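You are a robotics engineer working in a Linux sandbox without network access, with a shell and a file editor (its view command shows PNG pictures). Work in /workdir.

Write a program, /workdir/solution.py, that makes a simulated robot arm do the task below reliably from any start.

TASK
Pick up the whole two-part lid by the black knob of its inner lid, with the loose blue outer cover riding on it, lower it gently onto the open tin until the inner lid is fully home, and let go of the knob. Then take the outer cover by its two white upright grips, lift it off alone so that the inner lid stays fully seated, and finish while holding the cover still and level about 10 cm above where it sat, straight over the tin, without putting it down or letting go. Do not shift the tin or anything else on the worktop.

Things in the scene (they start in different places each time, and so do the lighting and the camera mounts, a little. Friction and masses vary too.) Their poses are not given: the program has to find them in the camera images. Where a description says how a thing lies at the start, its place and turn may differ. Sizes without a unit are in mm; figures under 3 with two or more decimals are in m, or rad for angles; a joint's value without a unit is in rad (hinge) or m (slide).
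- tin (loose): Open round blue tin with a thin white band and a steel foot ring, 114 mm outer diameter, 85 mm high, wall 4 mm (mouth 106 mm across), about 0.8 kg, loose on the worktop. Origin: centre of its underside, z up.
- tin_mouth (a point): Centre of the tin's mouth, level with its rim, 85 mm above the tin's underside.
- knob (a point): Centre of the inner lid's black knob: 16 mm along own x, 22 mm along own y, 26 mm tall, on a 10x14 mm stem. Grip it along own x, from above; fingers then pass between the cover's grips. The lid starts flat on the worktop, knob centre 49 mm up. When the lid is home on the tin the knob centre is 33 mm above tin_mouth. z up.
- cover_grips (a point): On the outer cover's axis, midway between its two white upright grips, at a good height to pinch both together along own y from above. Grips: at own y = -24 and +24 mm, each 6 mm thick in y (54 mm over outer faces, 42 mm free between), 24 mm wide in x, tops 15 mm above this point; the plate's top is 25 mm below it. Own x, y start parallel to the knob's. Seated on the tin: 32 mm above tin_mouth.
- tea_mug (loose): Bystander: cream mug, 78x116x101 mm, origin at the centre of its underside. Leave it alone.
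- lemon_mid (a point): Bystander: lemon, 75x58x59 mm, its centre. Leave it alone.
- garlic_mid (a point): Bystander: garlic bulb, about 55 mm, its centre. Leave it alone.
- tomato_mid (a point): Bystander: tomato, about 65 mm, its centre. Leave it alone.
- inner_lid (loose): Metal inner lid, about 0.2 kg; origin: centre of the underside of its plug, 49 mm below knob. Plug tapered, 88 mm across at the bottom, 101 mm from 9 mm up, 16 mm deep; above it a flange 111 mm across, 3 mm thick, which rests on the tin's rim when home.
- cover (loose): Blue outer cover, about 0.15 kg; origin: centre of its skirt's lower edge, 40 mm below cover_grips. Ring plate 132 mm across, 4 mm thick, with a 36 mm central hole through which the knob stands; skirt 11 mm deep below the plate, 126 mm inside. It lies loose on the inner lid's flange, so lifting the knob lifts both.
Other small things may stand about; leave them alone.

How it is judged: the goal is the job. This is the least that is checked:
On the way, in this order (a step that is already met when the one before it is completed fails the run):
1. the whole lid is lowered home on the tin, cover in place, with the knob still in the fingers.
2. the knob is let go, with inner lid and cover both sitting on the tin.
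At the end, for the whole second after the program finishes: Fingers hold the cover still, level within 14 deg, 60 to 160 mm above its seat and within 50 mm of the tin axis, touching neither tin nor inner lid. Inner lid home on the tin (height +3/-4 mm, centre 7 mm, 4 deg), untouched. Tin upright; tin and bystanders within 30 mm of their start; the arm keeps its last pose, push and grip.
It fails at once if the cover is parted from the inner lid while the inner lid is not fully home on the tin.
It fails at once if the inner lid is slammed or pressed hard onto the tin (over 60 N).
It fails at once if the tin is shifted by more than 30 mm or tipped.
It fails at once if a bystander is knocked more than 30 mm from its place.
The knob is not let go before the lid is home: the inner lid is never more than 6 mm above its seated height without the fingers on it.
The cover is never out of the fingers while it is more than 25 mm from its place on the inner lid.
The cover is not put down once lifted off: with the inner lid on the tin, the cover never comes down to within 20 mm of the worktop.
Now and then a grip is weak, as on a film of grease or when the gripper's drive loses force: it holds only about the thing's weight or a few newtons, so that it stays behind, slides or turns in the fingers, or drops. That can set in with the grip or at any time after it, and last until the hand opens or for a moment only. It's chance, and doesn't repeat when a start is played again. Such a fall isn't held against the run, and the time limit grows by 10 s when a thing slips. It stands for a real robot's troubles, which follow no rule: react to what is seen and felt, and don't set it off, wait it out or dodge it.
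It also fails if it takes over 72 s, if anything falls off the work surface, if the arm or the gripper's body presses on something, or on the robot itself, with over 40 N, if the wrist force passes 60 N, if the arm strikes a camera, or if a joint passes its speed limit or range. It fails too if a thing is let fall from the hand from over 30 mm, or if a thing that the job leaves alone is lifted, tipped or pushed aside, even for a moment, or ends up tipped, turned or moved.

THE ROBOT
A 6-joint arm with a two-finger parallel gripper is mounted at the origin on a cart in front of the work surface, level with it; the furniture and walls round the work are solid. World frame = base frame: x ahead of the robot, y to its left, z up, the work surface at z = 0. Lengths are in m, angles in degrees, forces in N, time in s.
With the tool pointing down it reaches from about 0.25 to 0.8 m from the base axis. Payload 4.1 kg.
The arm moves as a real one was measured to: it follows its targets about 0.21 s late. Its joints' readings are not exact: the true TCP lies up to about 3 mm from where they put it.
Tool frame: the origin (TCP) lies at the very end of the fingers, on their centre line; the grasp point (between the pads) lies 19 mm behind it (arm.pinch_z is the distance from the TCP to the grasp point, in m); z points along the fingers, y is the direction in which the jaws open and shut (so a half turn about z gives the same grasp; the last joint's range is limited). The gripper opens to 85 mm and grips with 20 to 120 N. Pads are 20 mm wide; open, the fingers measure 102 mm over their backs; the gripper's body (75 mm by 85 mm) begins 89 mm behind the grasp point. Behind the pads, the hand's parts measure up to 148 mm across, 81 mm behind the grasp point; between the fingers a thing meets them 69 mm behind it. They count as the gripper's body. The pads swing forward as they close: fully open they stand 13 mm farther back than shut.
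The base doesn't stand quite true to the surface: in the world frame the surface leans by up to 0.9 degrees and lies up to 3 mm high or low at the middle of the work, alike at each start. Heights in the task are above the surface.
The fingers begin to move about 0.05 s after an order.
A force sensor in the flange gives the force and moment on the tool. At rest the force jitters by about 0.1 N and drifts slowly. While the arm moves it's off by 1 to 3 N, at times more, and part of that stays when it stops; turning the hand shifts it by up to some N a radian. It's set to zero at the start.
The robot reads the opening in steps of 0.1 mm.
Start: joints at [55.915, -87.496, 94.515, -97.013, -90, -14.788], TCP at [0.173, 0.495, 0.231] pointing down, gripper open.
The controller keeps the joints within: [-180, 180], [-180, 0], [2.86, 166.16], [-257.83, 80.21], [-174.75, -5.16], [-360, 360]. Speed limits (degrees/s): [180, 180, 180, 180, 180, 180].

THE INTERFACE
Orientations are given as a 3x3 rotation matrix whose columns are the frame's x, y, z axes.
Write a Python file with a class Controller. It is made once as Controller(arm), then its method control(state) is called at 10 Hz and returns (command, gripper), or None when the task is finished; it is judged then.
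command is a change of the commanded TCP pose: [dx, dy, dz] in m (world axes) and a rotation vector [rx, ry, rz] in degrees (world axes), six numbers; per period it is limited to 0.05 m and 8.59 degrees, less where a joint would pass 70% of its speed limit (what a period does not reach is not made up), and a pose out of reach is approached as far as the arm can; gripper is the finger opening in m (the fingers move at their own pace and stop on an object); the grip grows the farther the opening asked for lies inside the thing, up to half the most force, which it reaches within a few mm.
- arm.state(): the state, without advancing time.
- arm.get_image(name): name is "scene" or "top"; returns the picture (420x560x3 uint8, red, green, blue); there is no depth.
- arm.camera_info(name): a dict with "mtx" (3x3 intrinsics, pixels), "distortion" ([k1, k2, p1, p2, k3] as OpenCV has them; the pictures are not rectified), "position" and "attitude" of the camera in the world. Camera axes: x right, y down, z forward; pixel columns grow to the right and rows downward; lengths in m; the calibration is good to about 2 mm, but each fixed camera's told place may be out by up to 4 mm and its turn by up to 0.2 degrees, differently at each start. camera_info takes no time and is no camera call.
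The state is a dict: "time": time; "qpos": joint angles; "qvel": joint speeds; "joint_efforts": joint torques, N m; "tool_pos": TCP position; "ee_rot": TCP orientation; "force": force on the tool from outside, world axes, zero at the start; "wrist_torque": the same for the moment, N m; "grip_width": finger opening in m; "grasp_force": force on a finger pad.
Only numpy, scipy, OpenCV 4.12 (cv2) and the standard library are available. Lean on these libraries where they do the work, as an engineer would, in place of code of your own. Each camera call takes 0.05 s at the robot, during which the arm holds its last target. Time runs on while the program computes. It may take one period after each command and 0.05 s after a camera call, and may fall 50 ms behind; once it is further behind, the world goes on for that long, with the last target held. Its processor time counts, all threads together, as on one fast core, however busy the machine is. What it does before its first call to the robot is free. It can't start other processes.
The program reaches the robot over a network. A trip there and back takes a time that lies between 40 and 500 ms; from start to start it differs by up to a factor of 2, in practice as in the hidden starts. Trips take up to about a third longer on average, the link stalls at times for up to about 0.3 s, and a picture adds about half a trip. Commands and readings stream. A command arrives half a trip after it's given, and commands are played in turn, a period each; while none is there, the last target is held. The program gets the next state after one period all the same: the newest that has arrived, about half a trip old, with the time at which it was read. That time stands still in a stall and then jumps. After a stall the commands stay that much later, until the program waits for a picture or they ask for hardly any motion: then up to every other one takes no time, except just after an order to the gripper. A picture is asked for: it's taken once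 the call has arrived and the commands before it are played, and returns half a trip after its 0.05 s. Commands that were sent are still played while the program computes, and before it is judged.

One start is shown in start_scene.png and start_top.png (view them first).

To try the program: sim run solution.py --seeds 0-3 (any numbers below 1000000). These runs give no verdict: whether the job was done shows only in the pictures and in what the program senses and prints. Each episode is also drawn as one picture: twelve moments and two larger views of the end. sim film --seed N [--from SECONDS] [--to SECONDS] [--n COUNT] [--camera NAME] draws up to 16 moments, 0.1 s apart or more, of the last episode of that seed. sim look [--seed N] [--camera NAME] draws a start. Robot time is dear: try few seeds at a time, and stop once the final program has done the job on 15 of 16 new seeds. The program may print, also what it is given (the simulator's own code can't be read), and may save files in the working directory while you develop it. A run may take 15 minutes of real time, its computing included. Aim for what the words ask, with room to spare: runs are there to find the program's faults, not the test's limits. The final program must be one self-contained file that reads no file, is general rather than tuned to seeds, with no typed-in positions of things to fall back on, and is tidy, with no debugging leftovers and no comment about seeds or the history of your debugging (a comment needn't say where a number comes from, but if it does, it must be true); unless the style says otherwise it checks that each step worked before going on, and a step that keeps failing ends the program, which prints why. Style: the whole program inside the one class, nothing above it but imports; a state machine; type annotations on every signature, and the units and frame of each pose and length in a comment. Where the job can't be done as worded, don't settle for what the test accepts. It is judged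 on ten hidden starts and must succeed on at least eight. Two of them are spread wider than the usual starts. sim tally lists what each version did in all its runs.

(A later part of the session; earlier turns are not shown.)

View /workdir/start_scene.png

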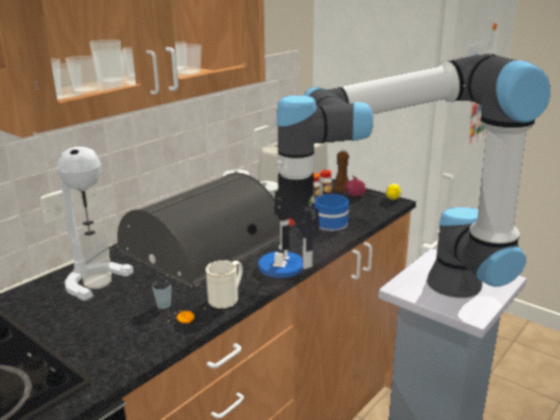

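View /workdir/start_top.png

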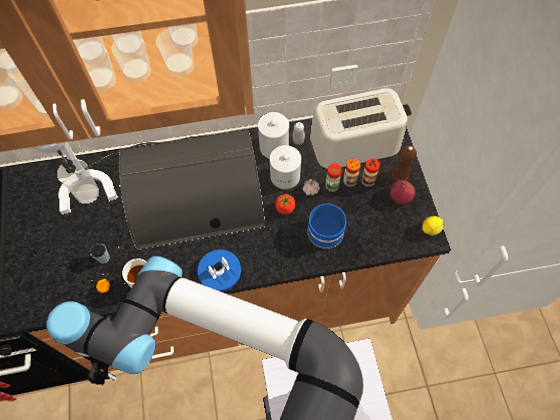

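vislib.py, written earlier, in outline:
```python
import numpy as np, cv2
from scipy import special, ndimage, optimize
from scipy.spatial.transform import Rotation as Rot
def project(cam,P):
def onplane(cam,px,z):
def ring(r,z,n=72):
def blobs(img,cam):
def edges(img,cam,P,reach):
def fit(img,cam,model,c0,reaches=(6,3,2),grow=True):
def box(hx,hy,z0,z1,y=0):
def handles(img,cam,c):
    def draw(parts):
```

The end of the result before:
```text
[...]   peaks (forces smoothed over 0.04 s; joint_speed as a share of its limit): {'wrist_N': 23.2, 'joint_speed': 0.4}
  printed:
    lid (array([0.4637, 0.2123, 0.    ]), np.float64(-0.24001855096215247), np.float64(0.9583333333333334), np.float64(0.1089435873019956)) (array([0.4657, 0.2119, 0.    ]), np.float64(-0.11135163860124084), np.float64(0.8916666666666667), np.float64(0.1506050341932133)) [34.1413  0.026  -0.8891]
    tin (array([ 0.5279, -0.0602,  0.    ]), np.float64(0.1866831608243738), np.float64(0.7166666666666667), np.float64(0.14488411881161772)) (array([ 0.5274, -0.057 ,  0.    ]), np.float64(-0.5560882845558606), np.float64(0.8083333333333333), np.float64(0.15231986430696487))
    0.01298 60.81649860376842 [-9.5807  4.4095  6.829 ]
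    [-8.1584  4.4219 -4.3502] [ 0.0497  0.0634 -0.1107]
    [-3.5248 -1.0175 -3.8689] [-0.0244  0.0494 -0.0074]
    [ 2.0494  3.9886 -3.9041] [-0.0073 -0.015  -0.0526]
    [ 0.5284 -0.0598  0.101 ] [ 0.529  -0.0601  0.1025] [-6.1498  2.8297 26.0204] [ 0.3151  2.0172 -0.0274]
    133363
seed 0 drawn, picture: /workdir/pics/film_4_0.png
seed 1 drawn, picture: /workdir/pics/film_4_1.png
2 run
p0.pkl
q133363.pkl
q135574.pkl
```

```bash
cd /workdir; cat > show.py <<'E'
from vislib import *
import pickle,sys
rec,log=pickle.load(open(sys.argv[1],'rb'))
rows=[]
for c in('top','scene'):
    t=[]
    for r in rec[1:10]:
        u=np.round(project(r[c][1],r['p'])[0]).astype(int)-[40,45]
        im=cv2.resize(r[c][0][u[1]:u[1]+80,u[0]:u[0]+80,::-1],None,fx=4,fy=4,interpolation=cv2.INTER_CUBIC)
        cv2.putText(im,r['tag'],(5,20),0,.7,(0,255,0),2); t.append(im)
    t.append(t[0]*0); rows+=[np.hstack(t[:5]),np.hstack(t[5:])]
cv2.imwrite(sys.argv[2],np.vstack(rows))
E
python show.py data/q135574.pkl a.png; python show.py data/q133363.pkl b.png
python -c "
import pickle,numpy as np
np.set_printoptions(precision=4,suppress=True,linewidth=200)
rec,log=pickle.load(open('data/q135574.pkl','rb'))
print([(r['tag'],round(r['st']['time'],1)) for r in rec])
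for st,p,y,w in log:
    if 9<st['time']<21 or 37<st['time']<44: print('%.2f'%st['time'],np.round(p*1e3,1),np.round(st['tool_pos']*1e3,1),'%.1f %.1f %.1f'%(w*1e3,st['grip_width']*1e3,st['grasp_force']),np.round(st['force'],1),np.round(st['wrist_torque'],2),round(abs(st['qvel']).max(),1))
"
```

View /workdir/a.png

View /workdir/b.png

```text
[('look', 2.1), ('above', 8.2), ('around', 9.9), ('closed', 12.0), ('h0', 15.7), ('h90', 20.3), ('h180', 25.0), ('up', 30.7), ('over', 33.5), ('seat', 42.7), ('after', 48.9)]
9.03 [ 519.4 -152.    35.6] [ 519.5 -152.1   50.1] 50.0 50.1 0.0 [  1.9 -15.3   0.7] [-0.52 -0.06 -0.15] 10.2
9.12 [ 519.4 -152.    34. ] [ 519.5 -152.1   43.8] 50.0 50.1 0.0 [  2.5 -14.7   0.7] [-0.5  -0.08 -0.14] 8.5
9.22 [ 519.4 -152.    34. ] [ 519.4 -152.1   39. ] 50.0 50.1 0.0 [  1.9 -15.1  -0.3] [-0.51 -0.07 -0.14] 5.7
9.32 [ 519.4 -152.    34. ] [ 519.4 -152.    36.1] 50.0 50.1 0.0 [  2.7 -14.4   0.3] [-0.51 -0.09 -0.14] 3.0
9.42 [ 519.4 -152.    34. ] [ 519.4 -152.    34.9] 50.0 50.1 0.0 [  2.6 -14.7   0. ] [-0.5  -0.09 -0.15] 1.4
9.53 [ 519.4 -152.    34. ] [ 519.4 -152.    34.3] 50.0 50.1 0.0 [  2.8 -14.8  -0.2] [-0.52 -0.08 -0.15] 0.6
9.62 [ 519.4 -152.    34. ] [ 519.4 -152.    34.1] 50.0 50.1 0.0 [  2.8 -14.7   0.3] [-0.51 -0.08 -0.14] 0.2
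9.99 [ 519.4 -152.    34. ] [ 519.4 -152.    34. ] 46.0 50.1 0.0 [  2.5 -15.    0.2] [-0.52 -0.09 -0.14] 0.0
10.08 [ 519.4 -152.    34. ] [ 519.4 -152.    34. ] 42.0 46.0 0.0 [  2.6 -14.8   0. ] [-0.52 -0.08 -0.15] 0.1
10.18 [ 519.4 -152.    34. ] [ 519.4 -152.    34. ] 38.0 42.0 0.0 [  2.6 -15.1  -0.1] [-0.52 -0.09 -0.15] 0.1
10.29 [ 519.4 -152.    34. ] [ 519.4 -152.    34. ] 34.0 38.1 0.0 [  2.5 -15.3   0.1] [-0.52 -0.08 -0.15] 0.1
10.39 [ 519.4 -152.    34. ] [ 519.4 -152.    34. ] 30.0 34.0 0.0 [  2.6 -14.9  -0.3] [-0.52 -0.08 -0.14] 0.0
10.49 [ 519.4 -152.    34. ] [ 519.4 -152.    34. ] 26.0 30.0 0.0 [  2.3 -15.3  -0. ] [-0.52 -0.08 -0.14] 0.1
10.59 [ 519.4 -152.    34. ] [ 519.4 -152.    34. ] 22.0 26.0 0.0 [  2.7 -14.9   0.3] [-0.52 -0.09 -0.15] 0.0
10.69 [ 519.4 -152.    34. ] [ 519.4 -152.    34. ] 18.0 22.0 0.0 [  2.4 -14.9   0.3] [-0.52 -0.09 -0.15] 0.1
10.79 [ 519.4 -152.    34. ] [ 519.5 -152.    34.1] 14.0 18.0 0.4 [  2.9 -14.9   0.2] [-0.46 -0.29 -0.15] 0.1
10.89 [ 519.4 -152.    34. ] [ 519.6 -152.1   34.3] 10.0 14.6 28.7 [  2.2 -14.1   4.7] [-0.36  0.21 -0.17] 0.1
10.98 [ 519.4 -152.    34. ] [ 519.7 -152.1   34.4] 0.0 13.0 61.4 [  2.3 -13.6   5.9] [-0.28  0.26 -0.17] 0.1
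11.09 [ 519.4 -152.    34. ] [ 519.7 -152.1   34.4] 0.0 13.0 61.4 [  2.1 -13.4   6. ] [-0.28  0.27 -0.17] 0.1
11.19 [ 519.4 -152.    34. ] [ 519.7 -152.1   34.4] 0.0 13.0 61.4 [  2.  -13.6   6. ] [-0.29  0.26 -0.17] 0.0
11.29 [ 519.4 -152.    34. ] [ 519.7 -152.1   34.4] 0.0 13.0 61.4 [  2.  -13.7   5.7] [-0.28  0.27 -0.17] 0.1
11.38 [ 519.4 -152.    34. ] [ 519.7 -152.1   34.4] 0.0 13.0 61.4 [  1.8 -13.8   5.9] [-0.29  0.27 -0.17] 0.0
11.49 [ 519.4 -152.    34. ] [ 519.7 -152.1   34.4] 0.0 13.0 61.4 [  1.9 -13.7   6.1] [-0.28  0.26 -0.17] 0.1
11.59 [ 519.4 -152.    34. ] [ 519.7 -152.1   34.4] 0.0 13.0 61.4 [  2.  -13.6   6.2] [-0.29  0.27 -0.17] 0.1
11.69 [ 519.4 -152.    34. ] [ 519.7 -152.1   34.4] 0.0 13.0 61.4 [  1.7 -13.6   6.1] [-0.29  0.27 -0.17] 0.1
12.07 [ 519.4 -152.    35.1] [ 519.7 -152.1   34.4] 0.0 13.0 61.4 [  2.4 -14.    5.9] [-0.29  0.26 -0.16] 0.1
12.17 [ 519.4 -152.    38. ] [ 519.6 -152.1   34.5] 0.0 13.0 60.9 [  2.9 -14.8   0.8] [-0.57 -0.13 -0.14] 0.7
12.27 [ 519.4 -152.    41.9] [ 519.2 -151.9   34.9] 0.0 13.0 60.4 [  1.7 -14.6  -4.3] [-0.5  -0.03 -0.14] 2.3
12.37 [ 519.4 -152.    46.1] [ 519.1 -151.9   36.9] 0.0 13.0 60.4 [  2.2 -14.2  -4.2] [-0.51 -0.07 -0.14] 4.1
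12.47 [ 519.4 -152.    50. ] [ 519.2 -151.9   40. ] 0.0 13.0 60.4 [  2.1 -13.8  -4.1] [-0.52 -0.07 -0.14] 5.4
12.57 [ 519.4 -152.    52.9] [ 519.2 -151.9   43.7] 0.0 13.0 60.4 [  2.5 -13.4  -4.4] [-0.52 -0.08 -0.14] 5.7
12.67 [ 519.4 -152.    54. ] [ 519.2 -151.9   47.4] 0.0 13.0 60.4 [  1.8 -15.   -4.5] [-0.52 -0.08 -0.14] 5.3
12.77 [ 519.4 -152.    54. ] [ 519.2 -151.9   50.4] 0.0 13.0 60.4 [  2.4 -14.4  -3.9] [-0.51 -0.08 -0.14] 3.7
12.87 [ 519.4 -152.    54. ] [ 519.2 -151.9   52.3] 0.0 13.0 60.4 [  2.5 -14.8  -3.9] [-0.52 -0.08 -0.14] 1.9
12.97 [ 519.4 -152.    54. ] [ 519.2 -151.9   53.1] 0.0 13.0 60.4 [  2.7 -15.2  -3.7] [-0.54 -0.08 -0.15] 0.9
13.07 [ 519.4 -152.    54. ] [ 519.2 -151.9   53.5] 0.0 13.0 60.4 [  3.1 -14.7  -4. ] [-0.54 -0.09 -0.15] 0.4
13.17 [ 519.4 -152.    54. ] [ 519.2 -151.9   53.6] 0.0 13.0 60.4 [  2.7 -14.6  -3.8] [-0.53 -0.08 -0.15] 0.2
13.27 [ 519.4 -152.    54. ] [ 519.2 -151.9   53.7] 0.0 13.0 60.4 [  2.7 -14.8  -4.1] [-0.53 -0.08 -0.15] 0.1
13.37 [ 519.4 -152.    54. ] [ 519.2 -151.9   53.7] 0.0 13.0 60.4 [  2.5 -14.8  -4. ] [-0.52 -0.08 -0.15] 0.0
13.46 [ 519.4 -152.    54. ] [ 519.2 -151.9   53.7] 0.0 13.0 60.4 [  2.6 -14.9  -4.2] [-0.53 -0.08 -0.15] 0.1
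13.56 [ 519.4 -152.    54. ] [ 519.2 -151.9   53.7] 0.0 13.0 60.4 [  2.5 -15.1  -3.9] [-0.54 -0.08 -0.14] 0.1
13.67 [ 519.4 -152.    54. ] [ 519.2 -151.9   53.7] 0.0 13.0 60.4 [  2.8 -14.8  -4.1] [-0.53 -0.08 -0.15] 0.0
13.77 [ 519.4 -152.    54. ] [ 519.2 -151.9   53.7] 0.0 13.0 60.4 [  2.5 -14.8  -3.9] [-0.53 -0.08 -0.14] 0.1
13.87 [ 519.4 -152.    54. ] [ 519.2 -151.9   53.7] 0.0 13.0 60.4 [  2.5 -14.9  -3.9] [-0.53 -0.08 -0.14] 0.1
13.97 [ 519.4 -152.    54. ] [ 519.2 -151.9   53.7] 0.0 13.0 60.4 [  2.5 -15.1  -4. ] [-0.53 -0.08 -0.14] 0.1
14.07 [ 519.4 -152.    54. ] [ 519.2 -151.9   53.7] 0.0 13.0 60.4 [  2.5 -14.9  -4.1] [-0.53 -0.07 -0.15] 0.1
14.17 [ 519.4 -152.    54. ] [ 519.2 -151.9   53.7] 0.0 13.0 60.4 [  2.5 -14.7  -4. ] [-0.52 -0.08 -0.14] 0.1
14.27 [ 519.4 -152.    54. ] [ 519.2 -151.9   53.7] 0.0 13.0 60.4 [  2.2 -15.1  -3.9] [-0.53 -0.08 -0.13] 0.1
14.37 [ 519.4 -152.    54. ] [ 519.2 -151.9   53.7] 0.0 13.0 60.4 [  2.3 -14.8  -3.9] [-0.53 -0.08 -0.15] 0.1
14.47 [ 519.4 -152.    54. ] [ 519.2 -151.9   53.7] 0.0 13.0 60.4 [  2.6 -15.   -4. ] [-0.53 -0.08 -0.14] 0.1
14.57 [ 519.4 -152.    54. ] [ 519.2 -151.9   53.7] 0.0 13.0 60.4 [  2.6 -15.   -3.7] [-0.52 -0.08 -0.15] 0.0
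14.67 [ 519.4 -152.    54. ] [ 519.2 -151.9   53.7] 0.0 13.0 60.4 [  2.6 -15.1  -3.9] [-0.54 -0.07 -0.14] 0.0
14.77 [ 519.4 -152.    54. ] [ 519.2 -151.9   53.7] 0.0 13.0 60.4 [  2.8 -14.9  -4.1] [-0.53 -0.08 -0.15] 0.1
14.86 [ 519.4 -152.    54. ] [ 519.2 -151.9   53.7] 0.0 13.0 60.4 [  2.5 -15.   -4. ] [-0.53 -0.08 -0.15] 0.1
14.97 [ 519.4 -152.    54. ] [ 519.2 -151.9   53.7] 0.0 13.0 60.4 [  2.5 -15.   -3.9] [-0.53 -0.07 -0.15] 0.1
15.07 [ 519.4 -152.    54. ] [ 519.2 -151.9   53.7] 0.0 13.0 60.4 [  2.5 -14.8  -4.2] [-0.53 -0.08 -0.14] 0.0
15.17 [ 519.4 -152.    54. ] [ 519.2 -151.9   53.7] 0.0 13.0 60.4 [  2.4 -14.9  -4. ] [-0.52 -0.08 -0.15] 0.1
15.27 [ 519.4 -152.    54. ] [ 519.2 -151.9   53.7] 0.0 13.0 60.4 [  2.7 -15.   -3.9] [-0.53 -0.08 -0.14] 0.0
15.37 [ 519.4 -152.    54. ] [ 519.2 -151.9   53.7] 0.0 13.0 60.4 [  2.4 -14.7  -4.2] [-0.53 -0.08 -0.15] 0.1
15.47 [ 519.4 -152.    54. ] [ 519.2 -151.9   53.7] 0.0 13.0 60.4 [  2.7 -15.1  -4.1] [-0.53 -0.07 -0.14] 0.0
15.84 [ 519.4 -152.    54. ] [ 519.2 -151.9   53.7] 0.0 13.0 60.4 [  2.6 -14.8  -4.3] [-0.53 -0.07 -0.14] 0.1
15.94 [ 519.4 -152.    54. ] [ 519.2 -151.9   53.7] 0.0 13.0 60.4 [  2.7 -14.5  -4.2] [-0.53 -0.08 -0.14] 3.1
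16.04 [ 519.4 -152.    54. ] [ 519.2 -151.9   53.7] 0.0 13.0 60.4 [  3.  -15.2  -4. ] [-0.53 -0.08 -0.15] 11.5
16.14 [ 519.4 -152.    54. ] [ 519.2 -151.9   53.7] 0.0 13.0 60.4 [  3.  -14.3  -4.4] [-0.51 -0.07 -0.14] 22.8
16.24 [ 519.4 -152.    54. ] [ 519.2 -151.9   53.7] 0.0 13.0 60.4 [  3.3 -14.7  -4. ] [-0.51 -0.09 -0.15] 34.3
16.34 [ 519.4 -152.    54. ] [ 519.2 -151.9   53.7] 0.0 13.0 60.4 [  3.7 -14.7  -4. ] [-0.5  -0.1  -0.14] 44.9
16.40 [ 519.4 -152.    54. ] [ 519.2 -151.9   53.7] 0.0 13.0 60.4 [  2.6 -14.5  -4.1] [-0.49 -0.12 -0.13] 50.5
16.54 [ 519.4 -152.    54. ] [ 519.2 -151.9   53.7] 0.0 13.0 60.4 [  4.2 -12.4  -4.4] [-0.44 -0.16 -0.13] 61.3
16.64 [ 519.4 -152.    54. ] [ 519.2 -151.9   53.7] 0.0 13.0 60.4 [  4.8 -11.5  -4. ] [-0.42 -0.15 -0.12] 61.6
16.74 [ 519.4 -152.    54. ] [ 519.2 -151.9   53.7] 0.0 13.0 60.4 [  5.5 -10.8  -4.2] [-0.4  -0.18 -0.11] 67.7
16.84 [ 519.4 -152.    54. ] [ 519.2 -151.9   53.7] 0.0 13.0 60.4 [  7.  -10.2  -4. ] [-0.37 -0.21 -0.11] 71.3
16.94 [ 519.4 -152.    54. ] [ 519.2 -151.9   53.7] 0.0 13.0 60.4 [  6.2 -10.3  -5.1] [-0.35 -0.2  -0.11] 72.5
17.04 [ 519.4 -152.    54. ] [ 519.2 -151.9   53.7] 0.0 13.0 60.4 [ 6.2 -9.1 -2.8] [-0.29 -0.22 -0.09] 71.3
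17.14 [ 519.4 -152.    54. ] [ 519.2 -151.9   53.7] 0.0 13.0 60.4 [ 6.7 -6.4 -3.6] [-0.27 -0.21 -0.08] 68.1
17.24 [ 519.4 -152.    54. ] [ 519.2 -151.9   53.7] 0.0 13.0 60.4 [ 6.2 -7.3 -4. ] [-0.26 -0.2  -0.07] 63.1
17.34 [ 519.4 -152.    54. ] [ 519.2 -151.9   53.7] 0.0 13.0 60.4 [ 6.1 -6.3 -5. ] [-0.22 -0.2  -0.07] 56.1
17.44 [ 519.4 -152.    54. ] [ 519.2 -151.9   53.7] 0.0 13.0 60.4 [ 5.4 -5.9 -5.4] [-0.21 -0.18 -0.05] 47.3
17.54 [ 519.4 -152.    54. ] [ 519.2 -151.9   53.7] 0.0 13.0 60.4 [ 5.6 -3.9 -5.3] [-0.17 -0.18 -0.05] 36.7
17.64 [ 519.4 -152.    54. ] [ 519.2 -151.9   53.7] 0.0 13.0 60.4 [ 5.8 -3.6 -5.2] [-0.17 -0.17 -0.04] 24.2
17.74 [ 519.4 -152.    54. ] [ 519.2 -151.9   53.7] 0.0 13.0 60.4 [ 4.3 -3.6 -4.2] [-0.13 -0.15 -0.04] 12.6
17.84 [ 519.4 -152.    54. ] [ 519.2 -151.9   53.7] 0.0 13.0 60.4 [ 5.  -2.9 -4.1] [-0.12 -0.16 -0.05] 5.4
17.94 [ 519.4 -152.    54. ] [ 519.2 -151.9   53.7] 0.0 13.0 60.4 [ 5.1 -3.2 -4.2] [-0.12 -0.17 -0.05] 2.2
18.04 [ 519.4 -152.    54. ] [ 519.2 -151.9   53.7] 0.0 13.0 60.4 [ 5.3 -3.3 -4.1] [-0.12 -0.18 -0.05] 0.8
18.14 [ 519.4 -152.    54. ] [ 519.2 -151.9   53.7] 0.0 13.0 60.4 [ 5.3 -3.4 -3.8] [-0.13 -0.18 -0.05] 0.4
18.24 [ 519.4 -152.    54. ] [ 519.2 -151.9   53.7] 0.0 13.0 60.4 [ 5.3 -3.4 -4.4] [-0.12 -0.18 -0.05] 0.2
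18.34 [ 519.4 -152.    54. ] [ 519.2 -151.9   53.7] 0.0 13.0 60.4 [ 5.4 -3.5 -4.2] [-0.13 -0.19 -0.05] 0.1
18.44 [ 519.4 -152.    54. ] [ 519.2 -151.9   53.7] 0.0 13.0 60.4 [ 5.5 -3.3 -4.3] [-0.13 -0.18 -0.05] 0.1
18.54 [ 519.4 -152.    54. ] [ 519.2 -151.9   53.7] 0.0 13.0 60.4 [ 5.4 -3.3 -4.1] [-0.13 -0.18 -0.05] 0.1
18.64 [ 519.4 -152.    54. ] [ 519.2 -151.9   53.7] 0.0 13.0 60.4 [ 5.  -3.5 -3.8] [-0.13 -0.18 -0.04] 0.0
18.74 [ 519.4 -152.    54. ] [ 519.2 -151.9   53.7] 0.0 13.0 60.4 [ 5.3 -3.4 -4.1] [-0.13 -0.18 -0.05] 0.1
18.84 [ 519.4 -152.    54. ] [ 519.2 -151.9   53.7] 0.0 13.0 60.4 [ 5.1 -3.4 -4.4] [-0.13 -0.18 -0.05] 0.1
18.94 [ 519.4 -152.    54. ] [ 519.2 -151.9   53.7] 0.0 13.0 60.4 [ 5.4 -3.7 -3.9] [-0.13 -0.18 -0.05] 0.1
19.04 [ 519.4 -152.    54. ] [ 519.2 -151.9   53.7] 0.0 13.0 60.4 [ 5.2 -3.4 -4.3] [-0.13 -0.19 -0.06] 0.1
19.14 [ 519.4 -152.    54. ] [ 519.2 -151.9   53.7] 0.0 13.0 60.4 [ 5.1 -3.5 -4.3] [-0.13 -0.18 -0.05] 0.1
19.24 [ 519.4 -152.    54. ] [ 519.2 -151.9   53.7] 0.0 13.0 60.4 [ 5.2 -3.2 -4.1] [-0.13 -0.18 -0.05] 0.1
19.34 [ 519.4 -152.    54. ] [ 519.2 -151.9   53.7] 0.0 13.0 60.4 [ 5.3 -3.2 -4.2] [-0.13 -0.18 -0.05] 0.1
19.44 [ 519.4 -152.    54. ] [ 519.2 -151.9   53.7] 0.0 13.0 60.4 [ 5.3 -3.2 -4.1] [-0.12 -0.18 -0.05] 0.1
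19.54 [ 519.4 -152.    54. ] [ 519.2 -151.9   53.7] 0.0 13.0 60.4 [ 5.3 -3.6 -4. ] [-0.13 -0.18 -0.05] 0.1
19.64 [ 519.4 -152.    54. ] [ 519.2 -151.9   53.7] 0.0 13.0 60.4 [ 5.2 -3.1 -4. ] [-0.12 -0.19 -0.05] 0.0
19.74 [ 519.4 -152.    54. ] [ 519.2 -151.9   53.7] 0.0 13.0 60.4 [ 5.2 -3.5 -4.1] [-0.13 -0.18 -0.04] 0.0
19.84 [ 519.4 -152.    54. ] [ 519.2 -151.9   53.7] 0.0 13.0 60.4 [ 5.6 -3.1 -4.1] [-0.12 -0.18 -0.05] 0.1
19.94 [ 519.4 -152.    54. ] [ 519.2 -151.9   53.7] 0.0 13.0 60.4 [ 5.4 -3.2 -4.1] [-0.13 -0.18 -0.05] 0.1
20.04 [ 519.4 -152.    54. ] [ 519.2 -151.9   53.7] 0.0 13.0 60.4 [ 5.3 -3.3 -3.9] [-0.13 -0.19 -0.05] 0.1
20.43 [ 519.4 -152.    54. ] [ 519.2 -151.9   53.7] 0.0 13.0 60.4 [ 5.4 -3.6 -4.5] [-0.13 -0.18 -0.05] 0.1
20.52 [ 519.4 -152.    54. ] [ 519.2 -151.9   53.7] 0.0 13.0 60.4 [ 5.5 -3.5 -4. ] [-0.12 -0.19 -0.05] 2.9
20.62 [ 519.4 -152.    54. ] [ 519.2 -151.9   53.7] 0.0 13.0 60.4 [ 5.6 -3.3 -4.6] [-0.12 -0.19 -0.06] 10.4
20.72 [ 519.4 -152.    54. ] [ 519.2 -151.9   53.7] 0.0 13.0 60.4 [ 5.2 -3.3 -4.7] [-0.11 -0.18 -0.05] 19.8
20.82 [ 519.4 -152.    54. ] [ 519.2 -151.9   53.7] 0.0 13.0 60.4 [ 4.2 -3.5 -3.9] [-0.11 -0.16 -0.04] 31.1
20.93 [ 519.4 -152.    54. ] [ 519.2 -151.9   53.7] 0.0 13.0 60.4 [ 3.6 -3.  -5.6] [-0.1  -0.15 -0.03] 40.9
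37.04 [467.1 196.4 120.2] [466.9 196.4 120.9] 0.0 13.0 60.3 [  2.5 -14.9  -3.6] [-0.51 -0.08 -0.14] 0.6
37.14 [467.1 196.4 119.8] [466.9 196.4 120.5] 0.0 13.0 60.3 [  2.3 -14.7  -2.9] [-0.51 -0.08 -0.14] 0.6
37.24 [467.1 196.4 119.4] [466.9 196.4 120.1] 0.0 13.0 60.3 [  2.2 -15.   -3.3] [-0.53 -0.09 -0.14] 0.6
37.34 [467.1 196.4 119. ] [466.9 196.4 119.7] 0.0 13.0 60.3 [  2.6 -14.9  -3. ] [-0.53 -0.08 -0.14] 0.7
37.44 [467.1 196.4 118.6] [466.9 196.4 119.3] 0.0 13.0 60.3 [  2.5 -15.1  -3.2] [-0.52 -0.09 -0.15] 0.7
37.54 [467.1 196.4 118.2] [466.9 196.4 118.9] 0.0 13.0 60.3 [  2.8 -15.4  -3.4] [-0.53 -0.09 -0.15] 0.6
37.64 [467.1 196.4 117.8] [466.9 196.4 118.5] 0.0 13.0 60.3 [  2.6 -15.3  -3.3] [-0.53 -0.09 -0.15] 0.6
37.74 [467.1 196.4 117.4] [466.9 196.4 118.1] 0.0 13.0 60.3 [  2.1 -15.3  -2.9] [-0.54 -0.09 -0.15] 0.6
37.83 [467.1 196.4 117. ] [466.9 196.4 117.8] 0.0 13.0 60.3 [  2.5 -14.9  -3. ] [-0.53 -0.08 -0.15] 0.6
37.93 [467.1 196.4 116.6] [466.9 196.4 117.4] 0.0 13.0 60.3 [  2.2 -15.1  -3.1] [-0.52 -0.09 -0.15] 0.7
38.04 [467.1 196.4 116.2] [466.9 196.4 116.9] 0.0 13.0 60.3 [  2.1 -14.6  -3.1] [-0.51 -0.08 -0.14] 0.6
38.13 [467.1 196.4 115.8] [466.9 196.4 116.5] 0.0 13.0 60.3 [  2.  -15.1  -3.4] [-0.53 -0.08 -0.14] 0.6
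38.24 [467.1 196.4 115.4] [466.9 196.4 116.1] 0.0 13.0 60.3 [  2.6 -15.6  -3. ] [-0.54 -0.09 -0.15] 0.6
38.34 [467.1 196.4 115. ] [466.9 196.4 115.7] 0.0 13.0 60.3 [  2.9 -15.3  -3.1] [-0.52 -0.11 -0.15] 0.7
38.44 [467.1 196.4 114.6] [466.9 196.4 115.3] 0.0 13.0 60.3 [  3.1 -15.2  -3.1] [-0.54 -0.1  -0.14] 0.6
38.54 [467.1 196.4 114.2] [466.9 196.4 114.9] 0.0 13.0 60.3 [  3.1 -15.   -3.5] [-0.53 -0.1  -0.15] 0.6
38.64 [467.1 196.4 113.8] [466.9 196.4 114.5] 0.0 13.0 60.3 [  2.6 -14.6  -3.7] [-0.52 -0.08 -0.14] 0.6
38.74 [467.1 196.4 113.4] [466.9 196.4 114.1] 0.0 13.0 60.3 [  2.5 -14.5  -3.5] [-0.52 -0.09 -0.14] 0.6
38.84 [467.1 196.4 113. ] [466.9 196.4 113.7] 0.0 13.0 60.3 [  2.5 -14.9  -3.6] [-0.52 -0.09 -0.14] 0.6
38.94 [467.1 196.4 112.6] [466.9 196.4 113.3] 0.0 13.0 60.3 [  3.3 -14.3  -4. ] [-0.51 -0.09 -0.14] 0.6
39.04 [467.1 196.4 112.2] [466.9 196.4 112.9] 0.0 13.0 60.3 [  2.8 -14.3  -3.8] [-0.51 -0.09 -0.14] 0.6
39.14 [467.1 196.4 111.8] [466.9 196.4 112.5] 0.0 13.0 60.3 [  2.5 -13.9  -3.3] [-0.5  -0.08 -0.14] 0.6
39.24 [467.1 196.4 111.4] [466.9 196.4 112.1] 0.0 13.0 60.3 [  2.3 -14.1  -3.3] [-0.5  -0.08 -0.14] 0.6
39.33 [467.1 196.4 111. ] [466.9 196.4 111.7] 0.0 13.0 60.3 [  2.3 -13.9  -3.3] [-0.49 -0.08 -0.13] 0.6
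39.44 [467.1 196.4 110.6] [466.9 196.4 111.3] 0.0 13.0 60.3 [  2.6 -14.4  -3.3] [-0.5  -0.1  -0.14] 0.6
39.54 [467.1 196.4 110.2] [466.9 196.4 110.9] 0.0 13.0 60.3 [  2.6 -14.4  -3.2] [-0.48 -0.16 -0.14] 0.7
39.64 [467.1 196.4 109.8] [466.9 196.4 110.6] 0.0 13.0 60.3 [  3.4 -13.5  -3.3] [-0.43 -0.27 -0.14] 0.6
39.74 [467.1 196.4 109.4] [467.  196.4 110.2] 0.0 13.0 60.4 [  3.3 -14.   -3.1] [-0.41 -0.32 -0.14] 0.7
39.84 [467.1 196.4 109. ] [467.  196.4 109.8] 0.0 13.0 60.4 [  3.3 -13.7  -3.1] [-0.39 -0.36 -0.13] 0.8
39.94 [467.1 196.4 108.6] [467.  196.4 109.4] 0.0 13.0 60.4 [  3.7 -13.6  -3.3] [-0.38 -0.39 -0.13] 0.6
40.04 [467.1 196.4 108.2] [467.  196.4 109. ] 0.0 13.0 60.4 [  3.4 -13.6  -3.2] [-0.37 -0.43 -0.14] 0.6
40.14 [467.1 196.4 107.8] [467.  196.4 108.6] 0.0 13.0 60.4 [  3.6 -14.   -3.3] [-0.37 -0.43 -0.14] 0.6
40.24 [467.1 196.4 107.4] [467.  196.4 108.2] 0.0 13.0 60.4 [  3.6 -13.9  -3.2] [-0.38 -0.46 -0.15] 0.6
40.34 [467.1 196.4 107. ] [467.  196.4 107.8] 0.0 13.0 60.4 [  3.6 -14.2  -3.2] [-0.37 -0.47 -0.14] 0.8
40.44 [467.1 196.4 106.6] [467.  196.4 107.4] 0.0 13.0 60.4 [  3.5 -13.9  -3.2] [-0.35 -0.48 -0.14] 0.7
40.54 [467.1 196.4 106.2] [467.1 196.4 107. ] 0.0 13.0 60.4 [  3.6 -13.8  -2.9] [-0.35 -0.5  -0.14] 0.6
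40.64 [467.1 196.4 105.8] [467.1 196.4 106.6] 0.0 13.0 60.4 [  3.8 -13.5  -3. ] [-0.34 -0.5  -0.14] 0.7
40.74 [467.1 196.4 105.4] [467.1 196.4 106.2] 0.0 13.0 60.4 [  3.7 -13.6  -2.8] [-0.33 -0.52 -0.14] 0.7
40.84 [467.1 196.4 105. ] [467.1 196.4 105.8] 0.0 13.0 60.4 [  3.3 -13.4  -2.9] [-0.33 -0.52 -0.14] 0.7
40.94 [467.1 196.4 104.6] [467.1 196.4 105.4] 0.0 13.0 60.4 [  3.2 -13.4  -2.8] [-0.33 -0.52 -0.13] 0.7
41.04 [467.1 196.4 104.2] [467.1 196.4 105. ] 0.0 13.0 60.4 [  3.3 -13.2  -2.7] [-0.33 -0.53 -0.14] 0.7
41.14 [467.1 196.4 103.8] [467.1 196.4 104.6] 0.0 13.0 60.4 [  3.5 -13.5  -3. ] [-0.33 -0.54 -0.14] 0.6
41.24 [467.1 196.4 103.4] [467.1 196.4 104.2] 0.0 13.0 60.4 [  4.  -13.6  -3. ] [-0.34 -0.54 -0.15] 0.6
41.34 [467.1 196.4 103. ] [467.1 196.4 103.9] 0.0 13.0 60.7 [  3.6 -13.7   0.1] [-0.4  -0.26 -0.14] 0.6
41.44 [467.1 196.4 102.6] [467.3 196.4 103.9] 0.0 13.0 61.4 [  1.2 -14.1   7. ] [-0.54  0.53 -0.14] 0.5
41.54 [467.1 196.4 102.6] [467.4 196.5 103.8] 0.0 13.0 62.0 [ -0.2 -14.6  12.6] [-0.64  0.99 -0.14] 0.7
41.64 [467.1 196.4 102.6] [467.6 196.5 103.8] 0.0 13.0 62.3 [ -0.9 -14.7  15.8] [-0.7   1.2  -0.14] 0.4
41.74 [467.1 196.4 102.6] [467.7 196.5 103.7] 0.0 13.0 62.5 [ -1.  -14.6  16.8] [-0.7   1.29 -0.14] 0.2
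41.84 [467.1 196.4 102.6] [467.7 196.5 103.7] 0.0 13.0 62.5 [ -1.4 -14.6  17.3] [-0.71  1.33 -0.13] 0.1
41.94 [467.1 196.4 102.6] [467.7 196.5 103.7] 0.0 13.0 62.5 [ -1.1 -15.   17.5] [-0.72  1.34 -0.14] 0.1
42.04 [467.1 196.4 102.6] [467.7 196.5 103.7] 0.0 13.0 62.5 [ -1.1 -14.7  17.5] [-0.72  1.35 -0.14] 0.0
42.14 [467.1 196.4 102.6] [467.7 196.5 103.7] 0.0 13.0 62.5 [ -1.4 -14.6  17.6] [-0.72  1.35 -0.14] 0.1
42.24 [467.1 196.4 102.6] [467.7 196.5 103.7] 0.0 13.0 62.5 [ -1.1 -14.6  17.5] [-0.72  1.36 -0.13] 0.0
42.34 [467.1 196.4 102.6] [467.7 196.5 103.7] 0.0 13.0 62.5 [ -1.4 -14.9  17.7] [-0.72  1.36 -0.13] 0.1
42.44 [467.1 196.4 102.6] [467.7 196.5 103.7] 0.0 13.0 62.5 [ -1.3 -14.8  18. ] [-0.72  1.36 -0.13] 0.0
42.81 [467.1 196.4 102.6] [467.7 196.5 103.7] 50.0 13.0 62.5 [ -1.1 -14.6  17.6] [-0.73  1.36 -0.13] 0.1
42.91 [467.1 196.4 102.6] [467.2 196.4 102.8] 50.0 25.2 0.0 [  2.5 -14.1  -0.6] [-0.5  -0.08 -0.14] 0.4
43.01 [467.1 196.4 102.6] [467.1 196.4 102.6] 50.0 40.1 0.0 [  2.1 -14.4   0.1] [-0.5  -0.08 -0.15] 0.1
43.11 [467.1 196.4 102.6] [467.1 196.4 102.6] 50.0 49.9 0.0 [  2.2 -14.2  -0.1] [-0.5  -0.09 -0.14] 0.1
43.21 [467.1 196.4 102.6] [467.1 196.4 102.6] 50.0 50.1 0.0 [  2.4 -14.7  -0.2] [-0.51 -0.08 -0.13] 0.0
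43.31 [467.1 196.4 102.6] [467.1 196.4 102.6] 50.0 50.1 0.0 [  2.6 -14.8   0.1] [-0.5  -0.08 -0.14] 0.0
43.41 [467.1 196.4 102.6] [467.1 196.4 102.6] 50.0 50.1 0.0 [  2.3 -14.2  -0.2] [-0.5  -0.08 -0.14] 0.1
43.51 [467.1 196.4 102.6] [467.1 196.4 102.6] 50.0 50.1 0.0 [  2.3 -14.5  -0. ] [-0.5  -0.08 -0.14] 0.0
43.61 [467.1 196.4 103.7] [467.1 196.4 102.6] 50.0 50.1 0.0 [  2.2 -14.8   0.3] [-0.49 -0.09 -0.14] 0.0
43.71 [467.1 196.4 106.9] [467.1 196.4 102.8] 50.0 50.1 0.0 [  2.6 -14.6  -0.2] [-0.5  -0.07 -0.14] 0.6
43.81 [467.1 196.4 111.8] [467.1 196.4 103.7] 50.0 50.1 0.0 [  2.5 -14.8  -0.1] [-0.49 -0.09 -0.14] 2.5
43.88 [467.1 196.4 118.2] [467.1 196.4 105.1] 50.0 50.1 0.0 [  2.9 -15.1  -0.5] [-0.5  -0.08 -0.14] 4.2
```

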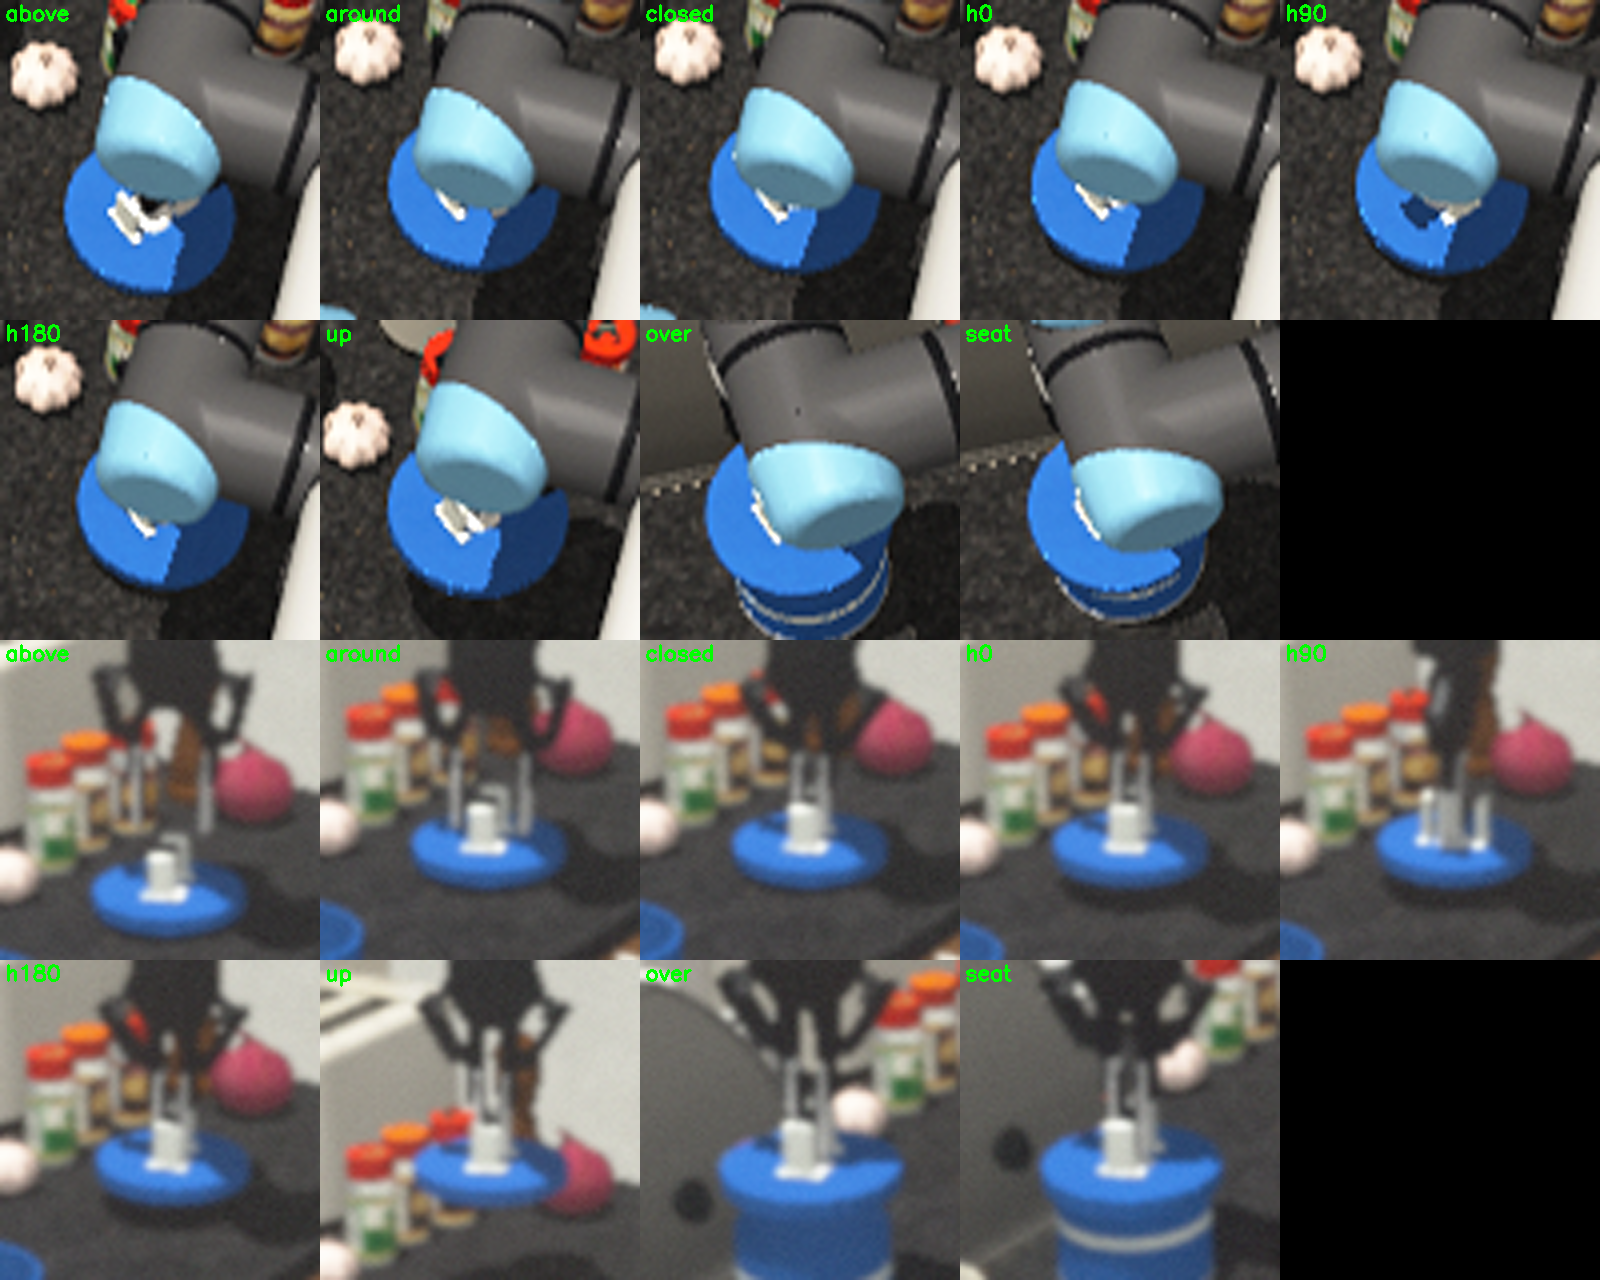

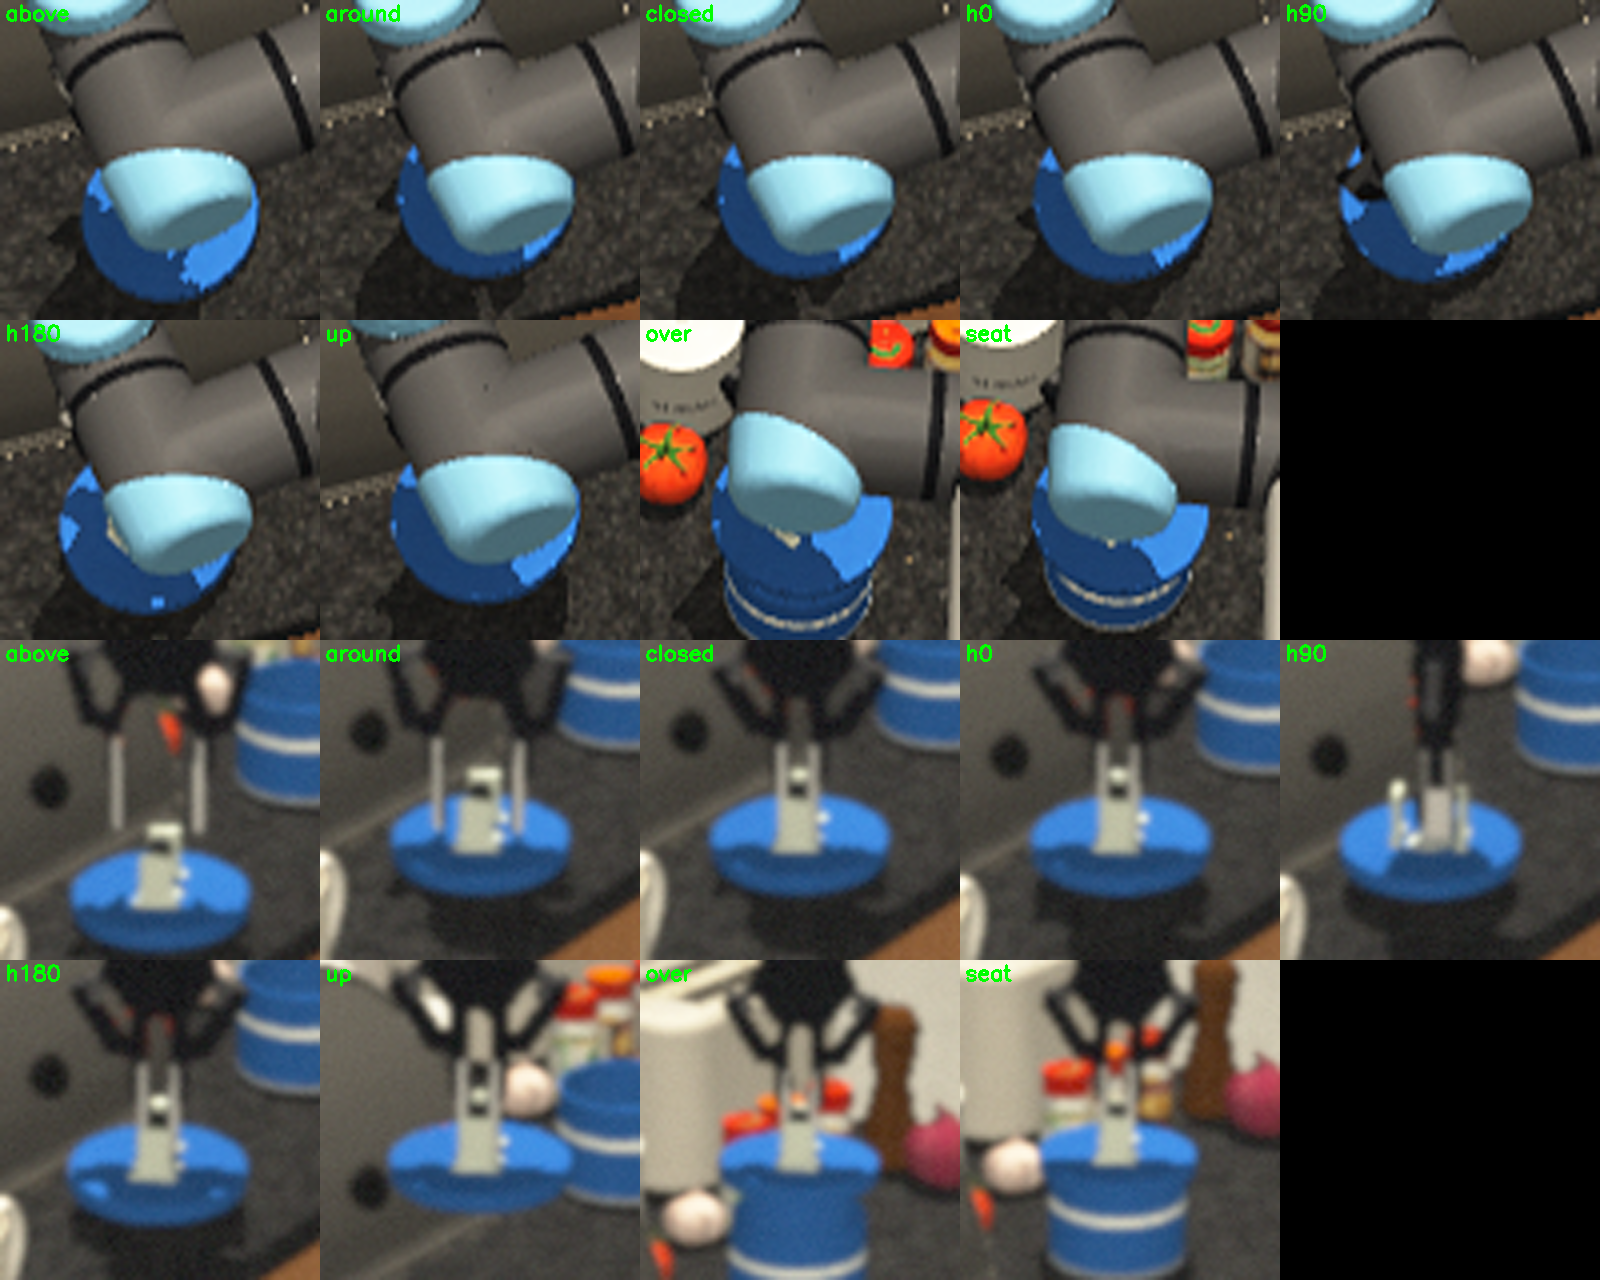

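```bash
cd /workdir; cat > an.py <<'E'
from vislib import *
import pickle,sys
np.set_printoptions(precision=1,suppress=True,linewidth=200)
for f in sys.argv[1:]:
    rec,log=pickle.load(open(f,'rb'))
    print(f)
    for r in rec[:8]+rec[-1:]:
        p=r['st']['tool_pos']; z=max(0,p[2]-.034) if r['tag'] not in('above','look') else 0
        if r['tag']=='look': p=rec[2]['st']['tool_pos']
        if r['tag']=='after': p=rec[-2]['st']['tool_pos']; z=.069
        print(r['tag'].ljust(7),'%5.0f'%r['yaw'],end=' ')
        for c in('top','scene'):
            o=fit(*r[c],COVER,[p[0],p[1],z],grow=False); print(c,(o[0]-p)[:2]*1e3,'%.2f %.2f'%o[2:4],end='   ')
        print()
    print(handles(*rec[-1]['top'],fit(*rec[-1]['top'],COVER,[p[0],p[1],z])[0])[0])
    z=[(st['tool_pos'][2]*1e3,st['force'][2]) for st,p,y,w in log if rec[8]['st']['time']<st['time']<rec[9]['st']['time']]
    print(np.array(z[-22:]).T)
E
python an.py data/q*.pkl
```

```text
data/q133363.pkl
look       71 top [-0.7 -0.5] 0.86 0.21   scene [ 1.7 -1. ] 0.89 0.12   
above     -56 top [-0.3 -0.6] 0.56 0.17   scene [ 1.7 -0.8] 0.90 0.12   
around    -56 top [-0.5 -0.7] 0.59 0.14   scene [ 1.8 -0.8] 0.86 0.11   
closed    -56 top [-0.4 -0.6] 0.58 0.15   scene [ 1.4 -0.1] 0.90 0.12   
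h0        -56 top [-0.4 -0.5] 0.59 0.15   scene [1.  0.2] 0.88 0.14   
h90        34 top [1.6 8.2] 0.42 0.14   scene [3.1 9.6] 0.82 0.12   
h180      124 top [-6.9 10.8] 0.57 0.10   scene [-5.9 12. ] 0.88 0.09   
up        -56 top [ 0.4 -0.7] 0.55 0.21   scene [ 2.  -1.9] 0.69 0.27   
after     -56 top [-0.9  0.4] 0.64 0.28   scene [-4.1  4.9] 0.37 0.44   
[36.  -2.5  1. ]
[[106.4 106.  105.6 105.2 104.8 104.4 104.  103.6 103.2 103.  102.8 102.7 102.6 102.6 102.5 102.5 102.5 102.5 102.5 102.5 102.5 102.5]
 [ -3.1  -3.   -2.6  -2.5  -2.6  -3.3  -2.6  -3.2  -2.2   1.    4.8   9.4  14.3  18.9  21.   22.1  22.5  22.8  22.7  22.8  22.9  22.8]]
data/q135574.pkl
look       71 top [3.1 2.7] 0.90 0.16   scene [-12.1   9.2] 0.88 0.16   
above     -68 top [3.9 2.2] 0.72 0.20   scene [-12.7   9.8] 0.82 0.17   
around    -68 top [3.9 2.1] 0.67 0.15   scene [-12.4   9.6] 0.78 0.17   
closed    -68 top [2.2 1.8] 0.66 0.17   scene [-14.    9.9] 0.88 0.12   
h0        -68 top [2.2 1.8] 0.64 0.16   scene [-14.   10.4] 0.87 0.16   
h90        22 top [-0.2 -1. ] 0.62 0.17   scene [-16.3   7.5] 0.81 0.08   
h180      112 top [ 3.2 -3.1] 0.62 0.18   scene [-13.   5.] 0.87 0.11   
up        -68 top [2.2 1.9] 0.67 0.19   scene [-8.8 12.9] 0.41 0.41   
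after     -68 top [1.9 2.4] 0.73 0.20   scene [-12.    4.8] 0.50 0.19   
[21.5 -2.3 -1.5]
[[107.8 107.4 107.  106.6 106.2 105.8 105.4 105.  104.6 104.2 103.9 103.9 103.8 103.8 103.7 103.7 103.7 103.7 103.7 103.7 103.7 103.7]
 [ -3.2  -3.2  -2.9  -3.   -2.8  -2.9  -2.8  -2.7  -3.   -3.    0.1   7.   12.6  15.8  16.8  17.3  17.5  17.5  17.6  17.5  17.7  18. ]]
```

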